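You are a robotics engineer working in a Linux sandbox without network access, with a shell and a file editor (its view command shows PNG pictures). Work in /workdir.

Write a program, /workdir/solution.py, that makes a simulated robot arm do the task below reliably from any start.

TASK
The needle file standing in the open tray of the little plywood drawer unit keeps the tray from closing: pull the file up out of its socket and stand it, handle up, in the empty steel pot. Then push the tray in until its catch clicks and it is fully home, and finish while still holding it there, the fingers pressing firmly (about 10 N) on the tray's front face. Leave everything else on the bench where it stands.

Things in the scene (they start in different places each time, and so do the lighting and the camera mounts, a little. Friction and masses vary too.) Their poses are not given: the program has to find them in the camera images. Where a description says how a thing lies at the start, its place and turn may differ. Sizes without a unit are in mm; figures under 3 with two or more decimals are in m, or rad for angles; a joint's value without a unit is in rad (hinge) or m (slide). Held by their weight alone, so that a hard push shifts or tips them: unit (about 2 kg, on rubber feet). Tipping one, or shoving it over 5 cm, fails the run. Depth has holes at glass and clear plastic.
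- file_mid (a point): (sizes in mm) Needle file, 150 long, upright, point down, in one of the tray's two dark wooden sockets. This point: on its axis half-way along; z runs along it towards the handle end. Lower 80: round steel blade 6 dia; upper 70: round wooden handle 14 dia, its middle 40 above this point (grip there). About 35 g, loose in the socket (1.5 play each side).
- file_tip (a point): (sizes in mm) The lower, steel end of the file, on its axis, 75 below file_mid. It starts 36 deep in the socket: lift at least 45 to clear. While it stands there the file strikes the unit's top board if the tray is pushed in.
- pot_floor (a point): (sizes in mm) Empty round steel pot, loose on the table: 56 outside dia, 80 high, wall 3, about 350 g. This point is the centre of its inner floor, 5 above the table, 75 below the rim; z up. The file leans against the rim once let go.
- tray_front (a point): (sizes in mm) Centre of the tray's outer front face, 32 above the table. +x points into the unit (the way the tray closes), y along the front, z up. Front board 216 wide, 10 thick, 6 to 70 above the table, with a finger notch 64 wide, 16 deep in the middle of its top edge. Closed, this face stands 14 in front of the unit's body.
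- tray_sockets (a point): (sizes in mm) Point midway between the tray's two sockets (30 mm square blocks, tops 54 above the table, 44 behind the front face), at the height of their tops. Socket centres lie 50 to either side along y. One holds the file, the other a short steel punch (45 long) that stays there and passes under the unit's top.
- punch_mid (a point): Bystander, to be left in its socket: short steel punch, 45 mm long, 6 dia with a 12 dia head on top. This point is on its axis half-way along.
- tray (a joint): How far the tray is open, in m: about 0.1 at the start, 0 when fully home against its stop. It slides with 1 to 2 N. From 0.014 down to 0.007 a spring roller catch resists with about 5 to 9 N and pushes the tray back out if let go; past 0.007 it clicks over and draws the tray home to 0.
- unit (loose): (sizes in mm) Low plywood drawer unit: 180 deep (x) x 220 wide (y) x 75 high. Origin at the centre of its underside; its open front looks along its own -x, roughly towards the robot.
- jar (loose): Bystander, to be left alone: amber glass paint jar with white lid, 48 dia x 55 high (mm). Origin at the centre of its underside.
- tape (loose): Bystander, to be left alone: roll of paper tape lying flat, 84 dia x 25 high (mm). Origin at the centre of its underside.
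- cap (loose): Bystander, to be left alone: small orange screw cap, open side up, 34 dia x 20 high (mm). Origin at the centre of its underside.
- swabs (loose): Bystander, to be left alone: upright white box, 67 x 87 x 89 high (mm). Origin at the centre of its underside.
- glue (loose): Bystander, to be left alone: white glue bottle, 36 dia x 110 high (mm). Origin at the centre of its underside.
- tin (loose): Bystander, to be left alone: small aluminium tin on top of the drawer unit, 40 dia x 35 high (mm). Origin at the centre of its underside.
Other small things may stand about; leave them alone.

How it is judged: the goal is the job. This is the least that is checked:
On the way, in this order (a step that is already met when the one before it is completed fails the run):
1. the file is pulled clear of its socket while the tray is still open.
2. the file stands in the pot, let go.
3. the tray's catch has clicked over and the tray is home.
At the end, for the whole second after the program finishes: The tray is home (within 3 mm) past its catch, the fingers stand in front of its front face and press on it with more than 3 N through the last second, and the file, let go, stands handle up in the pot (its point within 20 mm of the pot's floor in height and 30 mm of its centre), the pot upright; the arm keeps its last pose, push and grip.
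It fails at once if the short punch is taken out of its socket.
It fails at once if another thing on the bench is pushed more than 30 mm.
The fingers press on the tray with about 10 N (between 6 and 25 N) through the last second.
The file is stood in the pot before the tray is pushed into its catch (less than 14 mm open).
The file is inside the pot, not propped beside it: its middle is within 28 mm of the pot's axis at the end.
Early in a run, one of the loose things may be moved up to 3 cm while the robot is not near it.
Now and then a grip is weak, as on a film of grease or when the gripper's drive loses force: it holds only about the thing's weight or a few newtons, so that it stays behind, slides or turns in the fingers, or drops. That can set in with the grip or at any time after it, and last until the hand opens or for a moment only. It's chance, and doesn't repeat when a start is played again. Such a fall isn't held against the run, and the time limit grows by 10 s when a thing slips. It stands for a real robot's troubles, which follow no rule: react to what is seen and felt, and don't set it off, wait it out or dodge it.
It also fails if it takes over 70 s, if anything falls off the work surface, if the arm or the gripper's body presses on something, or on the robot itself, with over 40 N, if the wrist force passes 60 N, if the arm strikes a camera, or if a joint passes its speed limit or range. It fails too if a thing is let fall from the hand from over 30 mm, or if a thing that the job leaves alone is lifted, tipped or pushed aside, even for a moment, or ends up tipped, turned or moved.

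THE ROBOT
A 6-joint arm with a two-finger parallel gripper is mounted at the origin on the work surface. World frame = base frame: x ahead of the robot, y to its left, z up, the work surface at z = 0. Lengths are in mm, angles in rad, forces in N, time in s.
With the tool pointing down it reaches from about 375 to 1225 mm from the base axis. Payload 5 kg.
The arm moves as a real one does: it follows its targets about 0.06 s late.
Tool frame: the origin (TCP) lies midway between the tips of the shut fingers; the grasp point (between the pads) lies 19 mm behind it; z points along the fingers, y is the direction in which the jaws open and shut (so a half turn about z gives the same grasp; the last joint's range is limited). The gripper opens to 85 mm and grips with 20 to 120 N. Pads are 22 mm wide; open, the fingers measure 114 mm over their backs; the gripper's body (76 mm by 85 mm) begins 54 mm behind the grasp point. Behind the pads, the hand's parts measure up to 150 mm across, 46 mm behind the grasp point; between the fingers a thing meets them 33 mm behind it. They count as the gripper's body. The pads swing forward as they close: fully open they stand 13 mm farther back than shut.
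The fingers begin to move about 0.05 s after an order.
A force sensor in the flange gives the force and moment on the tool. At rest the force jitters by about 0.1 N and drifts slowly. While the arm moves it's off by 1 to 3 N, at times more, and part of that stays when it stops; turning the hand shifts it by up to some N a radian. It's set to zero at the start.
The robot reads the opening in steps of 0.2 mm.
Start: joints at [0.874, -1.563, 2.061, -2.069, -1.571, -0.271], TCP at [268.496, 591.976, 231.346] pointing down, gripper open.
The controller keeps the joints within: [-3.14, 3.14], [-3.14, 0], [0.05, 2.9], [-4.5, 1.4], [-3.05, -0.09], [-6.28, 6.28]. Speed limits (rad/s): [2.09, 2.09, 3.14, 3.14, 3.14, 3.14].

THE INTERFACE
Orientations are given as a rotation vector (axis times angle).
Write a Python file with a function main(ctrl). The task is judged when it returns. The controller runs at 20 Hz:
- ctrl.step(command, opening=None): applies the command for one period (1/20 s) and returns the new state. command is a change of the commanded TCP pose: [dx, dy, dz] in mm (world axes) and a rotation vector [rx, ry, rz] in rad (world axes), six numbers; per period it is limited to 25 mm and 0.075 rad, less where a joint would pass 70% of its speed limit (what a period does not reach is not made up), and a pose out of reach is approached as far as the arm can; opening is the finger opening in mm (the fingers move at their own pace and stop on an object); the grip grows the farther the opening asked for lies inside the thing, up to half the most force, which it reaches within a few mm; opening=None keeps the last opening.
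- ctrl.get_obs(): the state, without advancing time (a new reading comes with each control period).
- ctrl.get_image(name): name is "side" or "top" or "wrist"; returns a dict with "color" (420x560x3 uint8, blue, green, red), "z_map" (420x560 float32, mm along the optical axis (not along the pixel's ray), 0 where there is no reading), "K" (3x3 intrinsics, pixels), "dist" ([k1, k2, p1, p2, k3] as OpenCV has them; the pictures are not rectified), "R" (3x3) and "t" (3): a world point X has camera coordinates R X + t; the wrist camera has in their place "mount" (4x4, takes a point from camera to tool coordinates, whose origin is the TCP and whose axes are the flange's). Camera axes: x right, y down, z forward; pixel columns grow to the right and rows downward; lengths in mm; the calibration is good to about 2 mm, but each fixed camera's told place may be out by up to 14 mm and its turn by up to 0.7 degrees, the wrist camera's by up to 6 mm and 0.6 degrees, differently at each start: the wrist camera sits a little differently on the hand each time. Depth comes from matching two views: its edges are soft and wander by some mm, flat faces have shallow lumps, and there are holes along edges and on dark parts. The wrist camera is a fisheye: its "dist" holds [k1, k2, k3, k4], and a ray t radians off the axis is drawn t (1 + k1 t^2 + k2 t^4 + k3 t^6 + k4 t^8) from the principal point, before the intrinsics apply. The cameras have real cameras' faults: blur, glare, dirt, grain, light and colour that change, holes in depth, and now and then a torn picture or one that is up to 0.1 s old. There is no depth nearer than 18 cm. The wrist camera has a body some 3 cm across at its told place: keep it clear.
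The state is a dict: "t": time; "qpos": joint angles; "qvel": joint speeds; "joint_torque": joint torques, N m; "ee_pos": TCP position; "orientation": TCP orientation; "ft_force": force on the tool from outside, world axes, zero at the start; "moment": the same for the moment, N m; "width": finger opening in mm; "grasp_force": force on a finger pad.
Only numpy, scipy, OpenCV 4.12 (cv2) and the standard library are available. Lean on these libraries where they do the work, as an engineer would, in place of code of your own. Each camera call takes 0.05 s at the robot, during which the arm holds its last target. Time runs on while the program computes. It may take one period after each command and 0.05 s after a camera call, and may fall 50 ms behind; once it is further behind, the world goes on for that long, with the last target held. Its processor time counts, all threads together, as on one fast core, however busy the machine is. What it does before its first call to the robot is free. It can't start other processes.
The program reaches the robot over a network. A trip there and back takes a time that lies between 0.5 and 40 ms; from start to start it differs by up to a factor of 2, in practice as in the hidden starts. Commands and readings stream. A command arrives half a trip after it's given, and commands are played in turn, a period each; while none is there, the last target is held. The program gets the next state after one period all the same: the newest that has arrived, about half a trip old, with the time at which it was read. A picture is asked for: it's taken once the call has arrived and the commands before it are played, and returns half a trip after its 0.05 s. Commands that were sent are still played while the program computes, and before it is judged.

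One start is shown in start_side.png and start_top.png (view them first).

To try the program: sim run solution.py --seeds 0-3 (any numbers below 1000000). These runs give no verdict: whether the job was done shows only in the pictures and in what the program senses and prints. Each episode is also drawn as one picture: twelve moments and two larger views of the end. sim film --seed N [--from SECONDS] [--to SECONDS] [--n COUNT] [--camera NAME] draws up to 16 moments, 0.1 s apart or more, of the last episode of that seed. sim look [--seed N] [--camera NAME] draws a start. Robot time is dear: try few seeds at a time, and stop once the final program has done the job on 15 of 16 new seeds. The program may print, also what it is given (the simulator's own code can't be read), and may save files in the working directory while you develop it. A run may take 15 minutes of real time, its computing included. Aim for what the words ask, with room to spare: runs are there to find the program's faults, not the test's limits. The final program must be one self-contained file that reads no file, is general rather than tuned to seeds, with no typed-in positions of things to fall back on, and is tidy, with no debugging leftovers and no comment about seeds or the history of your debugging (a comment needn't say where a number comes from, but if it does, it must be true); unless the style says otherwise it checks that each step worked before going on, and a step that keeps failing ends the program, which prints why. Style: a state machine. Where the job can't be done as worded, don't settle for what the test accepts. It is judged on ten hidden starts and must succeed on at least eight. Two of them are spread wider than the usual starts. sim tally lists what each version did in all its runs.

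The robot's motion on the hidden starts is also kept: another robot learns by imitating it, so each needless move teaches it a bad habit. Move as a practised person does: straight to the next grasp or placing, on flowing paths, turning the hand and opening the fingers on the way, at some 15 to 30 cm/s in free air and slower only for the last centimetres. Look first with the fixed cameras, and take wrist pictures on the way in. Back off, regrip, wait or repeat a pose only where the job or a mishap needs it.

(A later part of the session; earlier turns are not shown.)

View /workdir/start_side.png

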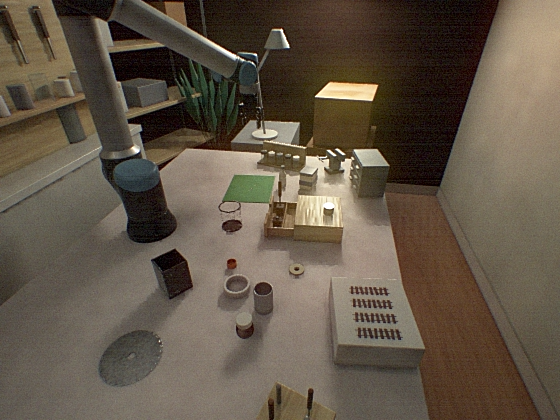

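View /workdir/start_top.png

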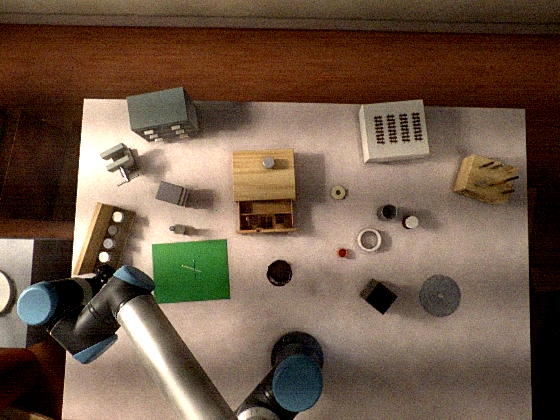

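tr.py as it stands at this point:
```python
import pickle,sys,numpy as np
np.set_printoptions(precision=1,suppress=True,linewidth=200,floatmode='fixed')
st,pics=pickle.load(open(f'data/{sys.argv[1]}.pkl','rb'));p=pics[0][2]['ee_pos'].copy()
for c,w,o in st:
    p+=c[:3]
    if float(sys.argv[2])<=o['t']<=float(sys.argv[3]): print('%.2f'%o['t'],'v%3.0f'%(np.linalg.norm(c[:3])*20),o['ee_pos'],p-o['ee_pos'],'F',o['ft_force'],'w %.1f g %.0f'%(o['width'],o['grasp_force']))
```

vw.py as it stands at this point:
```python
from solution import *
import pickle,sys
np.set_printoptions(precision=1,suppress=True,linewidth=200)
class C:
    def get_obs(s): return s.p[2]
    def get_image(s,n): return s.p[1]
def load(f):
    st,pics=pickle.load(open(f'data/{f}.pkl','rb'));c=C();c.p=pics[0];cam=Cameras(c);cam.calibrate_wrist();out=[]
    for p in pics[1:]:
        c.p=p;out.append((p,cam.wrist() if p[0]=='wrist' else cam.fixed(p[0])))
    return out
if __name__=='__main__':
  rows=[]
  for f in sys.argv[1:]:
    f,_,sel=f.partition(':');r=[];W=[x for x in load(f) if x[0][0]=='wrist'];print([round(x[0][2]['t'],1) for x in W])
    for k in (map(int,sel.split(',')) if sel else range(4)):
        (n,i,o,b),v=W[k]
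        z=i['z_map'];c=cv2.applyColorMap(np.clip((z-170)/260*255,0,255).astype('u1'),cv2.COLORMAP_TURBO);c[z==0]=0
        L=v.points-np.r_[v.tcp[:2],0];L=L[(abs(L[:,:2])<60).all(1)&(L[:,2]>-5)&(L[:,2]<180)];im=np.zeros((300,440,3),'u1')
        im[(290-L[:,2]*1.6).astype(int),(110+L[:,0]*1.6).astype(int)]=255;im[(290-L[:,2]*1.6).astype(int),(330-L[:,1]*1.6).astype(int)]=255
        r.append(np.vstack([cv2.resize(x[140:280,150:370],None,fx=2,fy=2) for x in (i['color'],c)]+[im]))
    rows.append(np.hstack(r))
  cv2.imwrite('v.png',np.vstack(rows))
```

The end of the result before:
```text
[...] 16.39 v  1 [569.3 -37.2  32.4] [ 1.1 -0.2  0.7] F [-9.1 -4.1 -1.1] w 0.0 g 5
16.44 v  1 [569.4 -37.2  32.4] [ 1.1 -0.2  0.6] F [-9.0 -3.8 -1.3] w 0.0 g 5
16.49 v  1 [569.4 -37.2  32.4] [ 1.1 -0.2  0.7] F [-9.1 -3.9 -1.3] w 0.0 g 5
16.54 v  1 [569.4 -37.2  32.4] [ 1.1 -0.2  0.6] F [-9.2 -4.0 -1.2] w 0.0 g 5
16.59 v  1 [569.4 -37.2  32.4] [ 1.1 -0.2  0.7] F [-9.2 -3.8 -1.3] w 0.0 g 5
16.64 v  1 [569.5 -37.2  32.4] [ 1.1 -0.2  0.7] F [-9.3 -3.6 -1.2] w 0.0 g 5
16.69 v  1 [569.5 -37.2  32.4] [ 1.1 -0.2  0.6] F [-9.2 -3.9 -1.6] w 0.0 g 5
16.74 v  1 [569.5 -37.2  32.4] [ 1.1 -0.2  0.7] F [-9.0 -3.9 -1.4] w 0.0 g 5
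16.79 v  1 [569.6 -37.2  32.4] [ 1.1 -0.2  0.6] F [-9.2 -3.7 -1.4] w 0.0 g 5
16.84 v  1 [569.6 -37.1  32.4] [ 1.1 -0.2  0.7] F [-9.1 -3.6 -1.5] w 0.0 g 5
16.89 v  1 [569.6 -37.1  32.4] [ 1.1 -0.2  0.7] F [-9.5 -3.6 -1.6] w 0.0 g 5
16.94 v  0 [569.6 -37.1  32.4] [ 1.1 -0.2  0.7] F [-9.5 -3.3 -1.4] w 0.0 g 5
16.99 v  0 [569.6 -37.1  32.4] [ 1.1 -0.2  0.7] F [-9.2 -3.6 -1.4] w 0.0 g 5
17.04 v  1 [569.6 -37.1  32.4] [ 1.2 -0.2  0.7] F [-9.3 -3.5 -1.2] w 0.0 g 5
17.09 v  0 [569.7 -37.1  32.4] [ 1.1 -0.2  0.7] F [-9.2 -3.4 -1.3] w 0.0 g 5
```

```bash
cd /workdir; for s in 4 5 6; do echo == $s; python3 tr.py r$s 10.9 19 | awk 'NR%4==0' | cut -c1-100; done; sim tally; python3 tr.py r4 3.7 9.4 | awk 'NR%5==0'; python3 vw.py r3 r4; python3 - <<'E'
from vw import *
for s in range(7):
    L=load(f'r{s}');W=[v for p,v in L if p[0]=='wrist'];print(s,fit_hold(W[1]),[round(v.tcp[2]-p[2]['ee_pos'][2],1) for p,v in L if p[0]=='wrist'])
L=load('r5');T=[]
for p,v in L:
    if p[0]=='top':
        H=height_map(v);c=cv2.applyColorMap(np.clip((np.nan_to_num(H)+20)/190*255,0,255).astype('u1'),cv2.COLORMAP_TURBO);c[np.isnan(H)]=0;T.append(np.vstack([p[1]['color'],cv2.resize(c[::-1,::-1][:,50:330],None,fx=2,fy=2,interpolation=0)]))
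cv2.imwrite('v0.png',np.hstack(T))
E
```

View /workdir/v.png

View /workdir/v0.png

```text
== 4
11.06 v281 [481.0 -99.4 215.0] [ 1.8 18.9 -0.0] F [-0.2  7.0  0.9] w 0.0 g 0
11.26 v281 [486.5 -43.4 215.0] [ 1.8 18.9 -0.0] F [0.3 5.5 0.4] w 0.0 g 0
11.46 v281 [491.9  12.6 215.0] [ 1.8 18.9  0.0] F [ 1.2  5.8 -0.0] w 0.0 g 0
11.66 v219 [497.4  67.3 211.1] [ 1.2 14.7 -5.4] F [1.6 7.7 0.7] w 0.0 g 0
11.86 v149 [500.2  97.4 190.3] [ 0.2  3.0 -9.8] F [-0.1  5.7  0.8] w 0.0 g 0
12.12 v196 [500.9 100.6 164.5] [ -0.3  -0.1 -12.7] F [0.2 5.6 1.7] w 0.0 g 0
12.32 v286 [501.1 100.3 117.1] [ -0.3  -0.0 -19.6] F [0.2 6.9 2.2] w 0.0 g 0
12.53 v196 [500.7 100.3  61.6] [  0.6  -0.1 -14.0] F [ 0.3  3.7 -1.7] w 0.0 g 0
12.72 v 71 [507.5  99.6  33.2] [ 5.3 -0.5 -1.2] F [-0.1  5.8 -1.6] w 0.0 g 0
12.93 v128 [525.1  97.8  31.7] [ 9.1 -0.9  0.3] F [-2.7  3.8 -0.8] w 0.0 g 1
13.12 v128 [550.7  95.1  31.8] [ 8.9 -0.8  0.2] F [-1.9  3.6 -1.9] w 0.0 g 1
13.32 v119 [576.3  92.5  31.9] [ 8.4 -0.8  0.2] F [-2.9  4.3  0.9] w 0.0 g 1
13.53 v 26 [591.9  90.9  32.0] [ 1.7 -0.1  0.1] F [-1.1  4.1  0.8] w 0.0 g 1
13.72 v 26 [596.8  90.4  31.9] [ 1.8 -0.1  0.1] F [-1.3  4.2  0.7] w 0.0 g 1
13.93 v 26 [601.7  89.9  31.9] [ 2.1 -0.1  0.1] F [-6.0  3.7  5.2] w 0.0 g 3
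14.12 v  4 [605.8  89.5  32.0] [0.4 0.1 0.1] F [-2.3  3.9  1.2] w 0.0 g 1
14.32 v  4 [606.5  89.4  32.0] [0.4 0.0 0.1] F [-2.0  3.5  0.3] w 0.0 g 1
14.53 v  4 [607.3  89.3  32.0] [0.4 0.0 0.1] F [-1.2  4.2  0.1] w 0.0 g 1
14.72 v  4 [608.1  89.3  32.0] [0.4 0.0 0.1] F [-0.6  4.9 -0.5] w 0.0 g 0
14.93 v  5 [609.1  89.2  32.1] [ 0.4 -0.0  0.1] F [ 0.4  5.2 -0.1] w 0.0 g 0
15.12 v  5 [610.1  89.1  32.2] [ 0.3 -0.0  0.0] F [ 0.4  4.9 -0.1] w 0.0 g 0
15.32 v  5 [611.0  89.0  32.2] [ 0.3 -0.0  0.0] F [ 0.4  4.9 -0.4] w 0.0 g 0
15.53 v  5 [611.9  88.9  32.1] [ 0.4 -0.0  0.1] F [-2.8  5.0  2.0] w 0.0 g 1
15.72 v  1 [612.0  88.9  32.1] [ 0.6 -0.1  0.3] F [-8.4  4.9  6.6] w 0.0 g 4
15.93 v  1 [612.0  88.9  32.2] [ 0.8 -0.1  0.4] F [-8.2  4.8  4.1] w 0.0 g 4
16.12 v  1 [612.0  88.9  32.2] [ 0.9 -0.1  0.5] F [-8.9  5.0  2.9] w 0.0 g 4
16.32 v  1 [612.1  88.9  32.3] [ 1.0 -0.1  0.5] F [-7.3  5.1  0.3] w 0.0 g 4
16.52 v  1 [612.4  88.9  32.3] [ 1.0 -0.1  0.5] F [-7.3  5.2  0.5] w 0.0 g 4
16.73 v  1 [612.6  88.9  32.3] [ 1.0 -0.2  0.6] F [-6.9  5.5 -0.2] w 0.0 g 4
16.93 v  1 [612.9  88.9  32.3] [ 1.0 -0.2  0.6] F [-7.0  5.7 -0.2] w 0.0 g 4
17.12 v  1 [613.2  88.9  32.3] [ 1.0 -0.2  0.6] F [-7.2  5.8 -0.4] w 0.0 g 4
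17.32 v  1 [613.4  88.8  32.3] [ 1.0 -0.2  0.6] F [-6.8  5.8 -0.1] w 0.0 g 4
17.52 v  2 [613.7  88.8  32.3] [ 1.0 -0.2  0.6] F [-6.9  6.0 -0.6] w 0.0 g 4
17.73 v  2 [614.0  88.8  32.3] [ 1.0 -0.2  0.6] F [-6.7  6.1 -0.5] w 0.0 g 4
17.93 v  1 [614.3  88.8  32.3] [ 1.0 -0.2  0.6] F [-6.7  6.1 -0.3] w 0.0 g 4
18.12 v  2 [614.6  88.7  32.3] [ 1.0 -0.2  0.6] F [-6.5  6.0 -0.4] w 0.0 g 4
18.32 v  2 [614.9  88.7  32.3] [ 1.0 -0.2  0.6] F [-6.7  5.7 -0.5] w 0.0 g 4
18.52 v  2 [615.2  88.7  32.3] [ 1.0 -0.2  0.6] F [-6.8  5.4 -0.6] w 0.0 g 4
18.73 v  1 [615.6  88.6  32.3] [ 1.0 -0.2  0.6] F [-6.7  5.6 -0.5] w 0.0 g 4
18.93 v  1 [615.9  88.6  32.3] [ 1.0 -0.2  0.6] F [-6.9  5.8 -0.2] w 0.0 g 4
== 5
11.06 v277 [524.0  91.0  88.3] [ -0.2   0.0 -19.0] F [ 5.2 -0.4  0.6] w 0.0 g 0
11.26 v113 [525.2  91.1  42.6] [ 3.6 -0.1 -7.4] F [ 2.1 -0.1 -2.0] w 0.0 g 0
11.46 v107 [537.8  90.9  31.6] [ 6.9 -0.1  0.4] F [ 1.2 -1.6  1.3] w 0.0 g 1
11.66 v128 [561.1  90.6  31.7] [ 9.1 -0.2  0.3] F [ 1.6  0.6 -0.6] w 0.0 g 1
11.86 v128 [586.7  90.3  31.8] [ 8.9 -0.3  0.2] F [ 1.3 -0.4  0.2] w 0.0 g 1
12.06 v 44 [610.4  89.9  31.9] [ 3.9 -0.1  0.0] F [ 4.0  0.9 -0.5] w 0.0 g 1
12.26 v 26 [617.6  89.8  31.9] [ 1.8 -0.1  0.1] F [2.4 0.1 1.5] w 0.0 g 1
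12.46 v 26 [622.4  89.8  31.8] [ 2.2 -0.1  0.2] F [-6.1 -0.3  9.1] w 0.0 g 5
12.66 v 17 [627.6  89.7  31.9] [ 1.6 -0.1  0.1] F [-0.3 -0.1  3.7] w 0.0 g 2
12.86 v  3 [629.5  89.7  32.0] [ 0.4 -0.1  0.1] F [0.6 0.5 1.7] w 0.0 g 1
13.06 v  3 [630.1  89.7  32.0] [ 0.5 -0.1  0.1] F [1.3 0.5 0.7] w 0.0 g 1
13.26 v  4 [630.8  89.7  32.0] [ 0.5 -0.1  0.2] F [ 1.6  0.5 -0.4] w 0.0 g 1
13.46 v  4 [631.5  89.7  32.0] [ 0.5 -0.1  0.1] F [ 2.5 -0.3 -0.4] w 0.0 g 1
13.66 v  4 [632.4  89.6  32.1] [ 0.4 -0.0  0.1] F [ 3.2 -1.0 -0.5] w 0.0 g 0
13.86 v  5 [633.4  89.5  32.2] [ 0.3 -0.0  0.0] F [ 3.8 -1.3 -0.4] w 0.0 g 0
14.06 v  5 [634.3  89.5  32.2] [ 0.3 -0.0  0.0] F [ 3.7 -1.4 -0.1] w 0.0 g 0
14.26 v  5 [635.2  89.5  32.2] [ 0.3 -0.0  0.0] F [ 3.7 -1.1 -0.2] w 0.0 g 0
14.46 v  2 [635.7  89.5  32.2] [ 0.5 -0.0  0.2] F [-5.9 -1.6  7.8] w 0.0 g 5
14.66 v  1 [635.6  89.5  32.2] [ 0.7 -0.0  0.3] F [-4.1 -1.9  3.5] w 0.0 g 4
14.86 v  1 [635.7  89.5  32.3] [ 0.8 -0.0  0.4] F [-5.3 -2.1  3.3] w 0.0 g 4
15.06 v  1 [635.7  89.5  32.3] [ 0.9 -0.0  0.5] F [-5.6 -2.2  2.2] w 0.0 g 4
15.26 v  1 [635.7  89.5  32.3] [ 1.0 -0.0  0.6] F [-5.9 -2.3  1.6] w 0.0 g 5
15.46 v  0 [635.7  89.5  32.4] [ 1.0 -0.0  0.6] F [-5.9 -2.4  1.1] w 0.0 g 5
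15.66 v  1 [635.9  89.6  32.4] [ 1.0 -0.1  0.6] F [-4.3 -1.9 -0.6] w 0.0 g 4
15.86 v  1 [636.1  89.6  32.4] [ 1.0 -0.1  0.6] F [-4.2 -1.7 -0.4] w -0.0 g 4
16.06 v  1 [636.3  89.6  32.4] [ 1.1 -0.1  0.6] F [-4.6 -1.5 -0.3] w -0.0 g 4
16.26 v  1 [636.4  89.6  32.4] [ 1.1 -0.1  0.6] F [-4.3 -1.4 -0.6] w -0.0 g 4
16.46 v  1 [636.6  89.6  32.4] [ 1.0 -0.1  0.6] F [-4.2 -1.2 -0.6] w -0.0 g 4
16.66 v  1 [636.8  89.6  32.4] [ 1.1 -0.1  0.6] F [-4.3 -1.2 -0.4] w -0.0 g 4
16.86 v  1 [637.0  89.6  32.4] [ 1.1 -0.1  0.6] F [-4.3 -1.3 -0.2] w -0.0 g 4
17.06 v  1 [637.3  89.6  32.4] [ 1.1 -0.1  0.6] F [-4.3 -1.1 -0.4] w -0.0 g 4
17.26 v  1 [637.5  89.6  32.4] [ 1.1 -0.1  0.6] F [-4.1 -1.0 -0.5] w -0.0 g 4
17.46 v  1 [637.7  89.6  32.4] [ 1.1 -0.1  0.6] F [-4.4 -1.0 -0.8] w -0.0 g 4
17.66 v  1 [637.9  89.6  32.4] [ 1.1 -0.1  0.6] F [-4.4 -1.0 -0.8] w -0.0 g 4
17.86 v 85 [634.9  89.6  32.3] [-5.1  0.1  0.1] F [ 4.6 -2.2 -1.2] w 0.0 g 0
18.06 v  0 [625.8  89.8  32.3] [ 0.1 -0.0  0.1] F [ 3.8 -1.3 -0.0] w 0.0 g 0
18.26 v 60 [625.8  89.8  33.1] [0.1 0.0 3.3] F [ 3.9 -1.1 -1.4] w 0.0 g 0
18.46 v217 [625.6  89.8  53.8] [ 0.3 -0.0 14.3] F [ 4.9 -1.2 -0.9] w 0.0 g 0
18.66 v278 [625.9  89.8 103.5] [ 0.0  0.0 19.0] F [ 4.1 -1.8 -1.6] w 0.0 g 0
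18.86 v268 [625.2  89.8 159.3] [-2.9  0.1 18.0] F [ 3.8  0.1 -0.0] w 0.0 g 0
== 6
11.09 v196 [485.3  53.6  61.6] [  0.6  -0.0 -14.0] F [ 1.6 -4.0 -0.3] w 0.0 g 0
11.29 v 71 [492.1  54.0  33.2] [ 5.3  0.1 -1.2] F [ 1.8 -4.9 -0.8] w 0.0 g 0
11.49 v127 [509.7  54.8  31.7] [9.0 0.3 0.3] F [ 0.5 -5.6 -0.5] w 0.0 g 1
11.69 v127 [535.2  55.8  31.8] [8.9 0.4 0.2] F [ 2.7 -6.0 -1.4] w 0.0 g 1
11.89 v118 [560.6  56.9  31.8] [8.4 0.4 0.1] F [ 0.6 -6.6  0.4] w 0.0 g 1
12.09 v 26 [576.1  57.5  32.0] [1.7 0.1 0.0] F [ 1.6 -5.8  0.8] w 0.0 g 1
12.29 v 26 [581.1  57.8  31.9] [1.8 0.1 0.0] F [ 1.5 -6.3  1.0] w 0.0 g 1
12.49 v 26 [586.0  57.9  31.9] [2.1 0.2 0.1] F [-3.5 -6.4  6.0] w 0.0 g 3
12.69 v  3 [590.1  58.1  32.0] [0.4 0.1 0.1] F [-0.4 -6.3  1.0] w 0.0 g 1
12.89 v  3 [590.8  58.1  32.0] [0.4 0.1 0.1] F [ 0.3 -6.2  0.7] w 0.0 g 1
13.09 v  4 [591.5  58.2  32.0] [0.4 0.1 0.1] F [ 1.1 -6.2  0.2] w 0.0 g 1
13.29 v  4 [592.3  58.2  32.0] [0.4 0.1 0.0] F [ 1.6 -5.9 -0.1] w 0.0 g 1
13.49 v  4 [593.1  58.3  32.0] [0.4 0.0 0.0] F [ 2.3 -4.9 -0.4] w 0.0 g 0
13.69 v  5 [594.0  58.4  32.0] [ 0.3  0.0 -0.0] F [ 2.7 -4.8 -0.2] w 0.0 g 0
13.89 v  5 [594.9  58.4  32.0] [ 0.3  0.0 -0.0] F [ 3.0 -4.7  0.1] w 0.0 g 0
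14.09 v  5 [595.9  58.4  32.0] [ 0.3  0.0 -0.0] F [ 2.7 -4.4 -0.2] w 0.0 g 0
14.29 v  5 [596.8  58.5  32.0] [ 0.3  0.0 -0.0] F [ 2.7 -4.3  0.0] w 0.0 g 0
14.49 v  1 [597.0  58.5  31.9] [0.5 0.0 0.2] F [-6.7 -5.5  8.4] w 0.0 g 5
14.69 v  1 [597.0  58.5  32.0] [0.7 0.0 0.3] F [-5.4 -5.9  4.1] w 0.0 g 4
14.89 v  1 [597.0  58.5  32.0] [ 0.8 -0.0  0.4] F [-6.3 -6.2  3.7] w 0.0 g 4
15.09 v  1 [597.1  58.6  32.0] [ 0.8 -0.0  0.4] F [-4.4 -6.0  1.3] w 0.0 g 4
15.29 v  1 [597.3  58.6  32.0] [ 0.9 -0.1  0.5] F [-4.7 -5.5  1.3] w 0.0 g 4
15.49 v  1 [597.6  58.6  32.1] [ 0.9 -0.1  0.5] F [-4.5 -5.2  0.8] w 0.0 g 4
15.69 v  1 [597.8  58.7  32.1] [ 0.9 -0.1  0.5] F [-4.5 -4.9  1.0] w 0.0 g 4
15.89 v  1 [598.1  58.7  32.1] [ 0.9 -0.1  0.5] F [-4.4 -4.7  0.4] w 0.0 g 4
16.09 v  1 [598.4  58.7  32.1] [ 0.9 -0.1  0.5] F [-4.6 -4.5  0.5] w 0.0 g 4
16.29 v  1 [598.6  58.7  32.1] [ 0.9 -0.1  0.5] F [-4.5 -4.8  0.4] w 0.0 g 4
16.49 v  1 [598.9  58.7  32.1] [ 0.9 -0.1  0.5] F [-4.5 -4.7  0.5] w 0.0 g 4
16.69 v  1 [599.2  58.7  32.1] [ 0.9 -0.1  0.5] F [-4.1 -4.9  0.2] w 0.0 g 4
16.89 v  1 [599.4  58.8  32.1] [ 1.0 -0.1  0.5] F [-4.2 -4.7  0.5] w 0.0 g 4
17.09 v  1 [599.7  58.8  32.1] [ 1.0 -0.1  0.5] F [-4.4 -4.7  0.4] w 0.0 g 4
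17.29 v  1 [600.0  58.8  32.1] [ 0.9 -0.1  0.5] F [-4.9 -4.5  0.2] w 0.0 g 4
17.49 v  1 [600.3  58.8  32.1] [ 0.9 -0.1  0.5] F [-4.1 -4.5  0.2] w 0.0 g 4
17.69 v 20 [600.2  58.8  32.0] [-0.8 -0.0  0.1] F [ 2.7 -4.1 -0.4] w 0.0 g 0
17.89 v 20 [590.6  58.4  32.0] [-2.2 -0.1  0.0] F [ 2.9 -4.8  0.7] w 0.0 g 0
18.09 v  0 [588.4  58.3  32.1] [ 0.0 -0.0 -0.0] F [ 2.9 -4.2 -0.2] w 0.0 g 0
18.29 v139 [588.1  58.3  39.2] [ 0.3 -0.0  8.9] F [ 3.4 -4.6 -1.7] w 0.0 g 0
18.49 v278 [588.1  58.3  75.9] [ 0.3 -0.0 18.8] F [ 2.9 -3.6 -0.8] w 0.0 g 0
18.69 v278 [588.5  58.3 131.6] [-0.2 -0.0 18.8] F [ 4.1 -4.8  0.9] w 0.0 g 0
18.89 v201 [582.6  57.9 184.7] [-6.7 -0.2 12.4] F [ 3.2 -4.5  1.0] w 0.0 g 0
version 1, cap.py: 14 runs, on seeds 0-13; peak wrist force 0 N, highest fall 0 mm, largest shift of a thing to be left alone 0 mm
version 2, survey.py: 3 runs, on seeds 0-2; peak wrist force 1 N, highest fall 0 mm, largest shift of a thing to be left alone 0 mm
version 3, dev.py: 3 runs, on seeds 0-2; peak wrist force 23 N, highest fall 0 mm, largest shift of a thing to be left alone 0 mm
version 4, dev.py: 4 runs, on seeds 3-6; peak wrist force 13 N, highest fall 0 mm, largest shift of a thing to be left alone 18 mm
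The program as it stands hasn't run.
3.92 v  0 [573.3 141.9 114.1] [-0.1  0.0 -0.0] F [0.2 5.4 1.3] w 12.6 g 58
4.17 v170 [572.9 141.9 126.6] [ 0.3  0.0 11.2] F [ 0.4  3.0 -1.8] w 12.6 g 58
4.42 v279 [573.1 141.9 182.7] [ 0.1  0.0 19.1] F [ 1.1  4.3 -0.5] w 12.6 g 58
4.67 v200 [571.0 132.3 246.2] [-2.3 -8.0 10.6] F [2.1 6.8 0.5] w 12.6 g 58
4.92 v279 [559.6  87.9 272.8] [ -4.9 -18.1   0.8] F [0.3 6.8 1.3] w 12.6 g 58
5.17 v279 [542.1  20.4 273.7] [ -4.7 -18.2  -0.0] F [ 0.5  6.1 -0.2] w 12.6 g 58
5.42 v279 [524.8 -47.1 273.6] [ -4.7 -18.2   0.0] F [-0.3  5.0 -0.9] w 12.6 g 58
5.67 v279 [ 507.5 -114.7  273.6] [ -4.7 -18.2   0.0] F [1.3 4.8 1.1] w 12.6 g 58
5.92 v279 [ 490.1 -182.3  273.6] [ -4.7 -18.3   0.1] F [-0.3  3.8 -1.0] w 12.6 g 58
6.17 v216 [ 473.3 -248.8  269.6] [ -3.8 -13.8  -5.4] F [ 0.5  4.4 -0.6] w 12.6 g 58
6.42 v110 [ 465.2 -279.8  241.8] [-0.3 -0.8 -8.1] F [ 0.1  3.9 -2.2] w 12.6 g 58
6.74 v194 [ 463.7 -281.8  204.9] [ -0.4  -0.0 -13.3] F [-0.5  6.0 -0.0] w 12.6 g 58
6.99 v191 [ 463.3 -281.8  156.3] [ -0.0   0.0 -12.9] F [2.5 5.4 0.6] w 12.6 g 58
7.24 v 12 [ 463.0 -281.5  124.6] [ 0.3 -0.3 -0.9] F [ 0.3  5.0 -1.0] w 12.6 g 58
7.49 v 12 [ 463.2 -281.8  121.4] [ 0.0 -0.0 -0.7] F [ 0.3  5.0 -0.0] w 12.6 g 58
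7.74 v 12 [ 463.2 -281.8  118.4] [ 0.0 -0.0 -0.8] F [ 0.7  4.9 -0.2] w 12.6 g 58
7.99 v 12 [ 463.2 -281.8  115.4] [ 0.0 -0.0 -0.8] F [ 0.5  5.8 -0.1] w 12.6 g 58
8.24 v 12 [ 463.3 -281.8  112.4] [ 0.0 -0.0 -0.8] F [0.9 5.4 0.1] w 12.6 g 58
8.49 v 12 [ 463.2 -281.8  109.3] [ 0.0 -0.0 -0.8] F [0.2 5.6 0.1] w 12.6 g 58
8.74 v 12 [ 463.2 -281.8  106.3] [ 0.0 -0.0 -0.8] F [ 0.5  4.8 -0.4] w 12.6 g 58
8.99 v 12 [ 463.3 -281.8  103.3] [ 0.0 -0.0 -0.8] F [ 0.5  5.0 -0.1] w 12.6 g 58
9.24 v  7 [ 463.2 -281.8  100.7] [ 0.0 -0.0 -0.4] F [0.8 5.0 0.4] w 12.6 g 58
[3.0, 5.9, 9.1, 10.0]
[2.9, 6.5, 10.2, 12.0, 21.0, 27.2, 33.9]
0 Hold(tip=array([ 4.,  0., 98.]), angle=np.float64(0.03442109678788374)) [np.float64(5.8), np.float64(5.7), np.float64(-5.0), np.float64(6.5)]
1 Hold(tip=array([ 4.3,  0. , 94.2]), angle=np.float64(0.03779396274658982)) [np.float64(6.2), np.float64(6.0), np.float64(-5.5), np.float64(5.8)]
2 Hold(tip=array([  4.7,   0. , 100.1]), angle=np.float64(0.03970379383614682)) [np.float64(6.2), np.float64(5.7), np.float64(-5.3), np.float64(5.8)]
3 Hold(tip=array([  4.3,   0. , 101.4]), angle=np.float64(0.035833561284802584)) [np.float64(5.8), np.float64(5.8), np.float64(-6.6), np.float64(5.3)]
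4 Hold(tip=array([  5.4,   0. , 107.7]), angle=np.float64(0.0428162789833086)) [np.float64(5.5), np.float64(5.6), np.float64(-6.4), np.float64(6.0), np.float64(5.9), np.float64(6.0), np.float64(6.0)]
5 Hold(tip=array([ 4. ,  0. , 90.8]), angle=np.float64(0.036431458608732786)) [np.float64(5.5), np.float64(5.7), np.float64(-6.8), np.float64(5.8), np.float64(5.6), np.float64(5.7), np.float64(12.3)]
6 Hold(tip=array([ 3.9,  0. , 96.1]), angle=np.float64(0.03383181476745499)) [np.float64(5.7), np.float64(5.8), np.float64(-5.6), np.float64(6.1), np.float64(5.4), np.float64(6.0), np.float64(6.1)]
```

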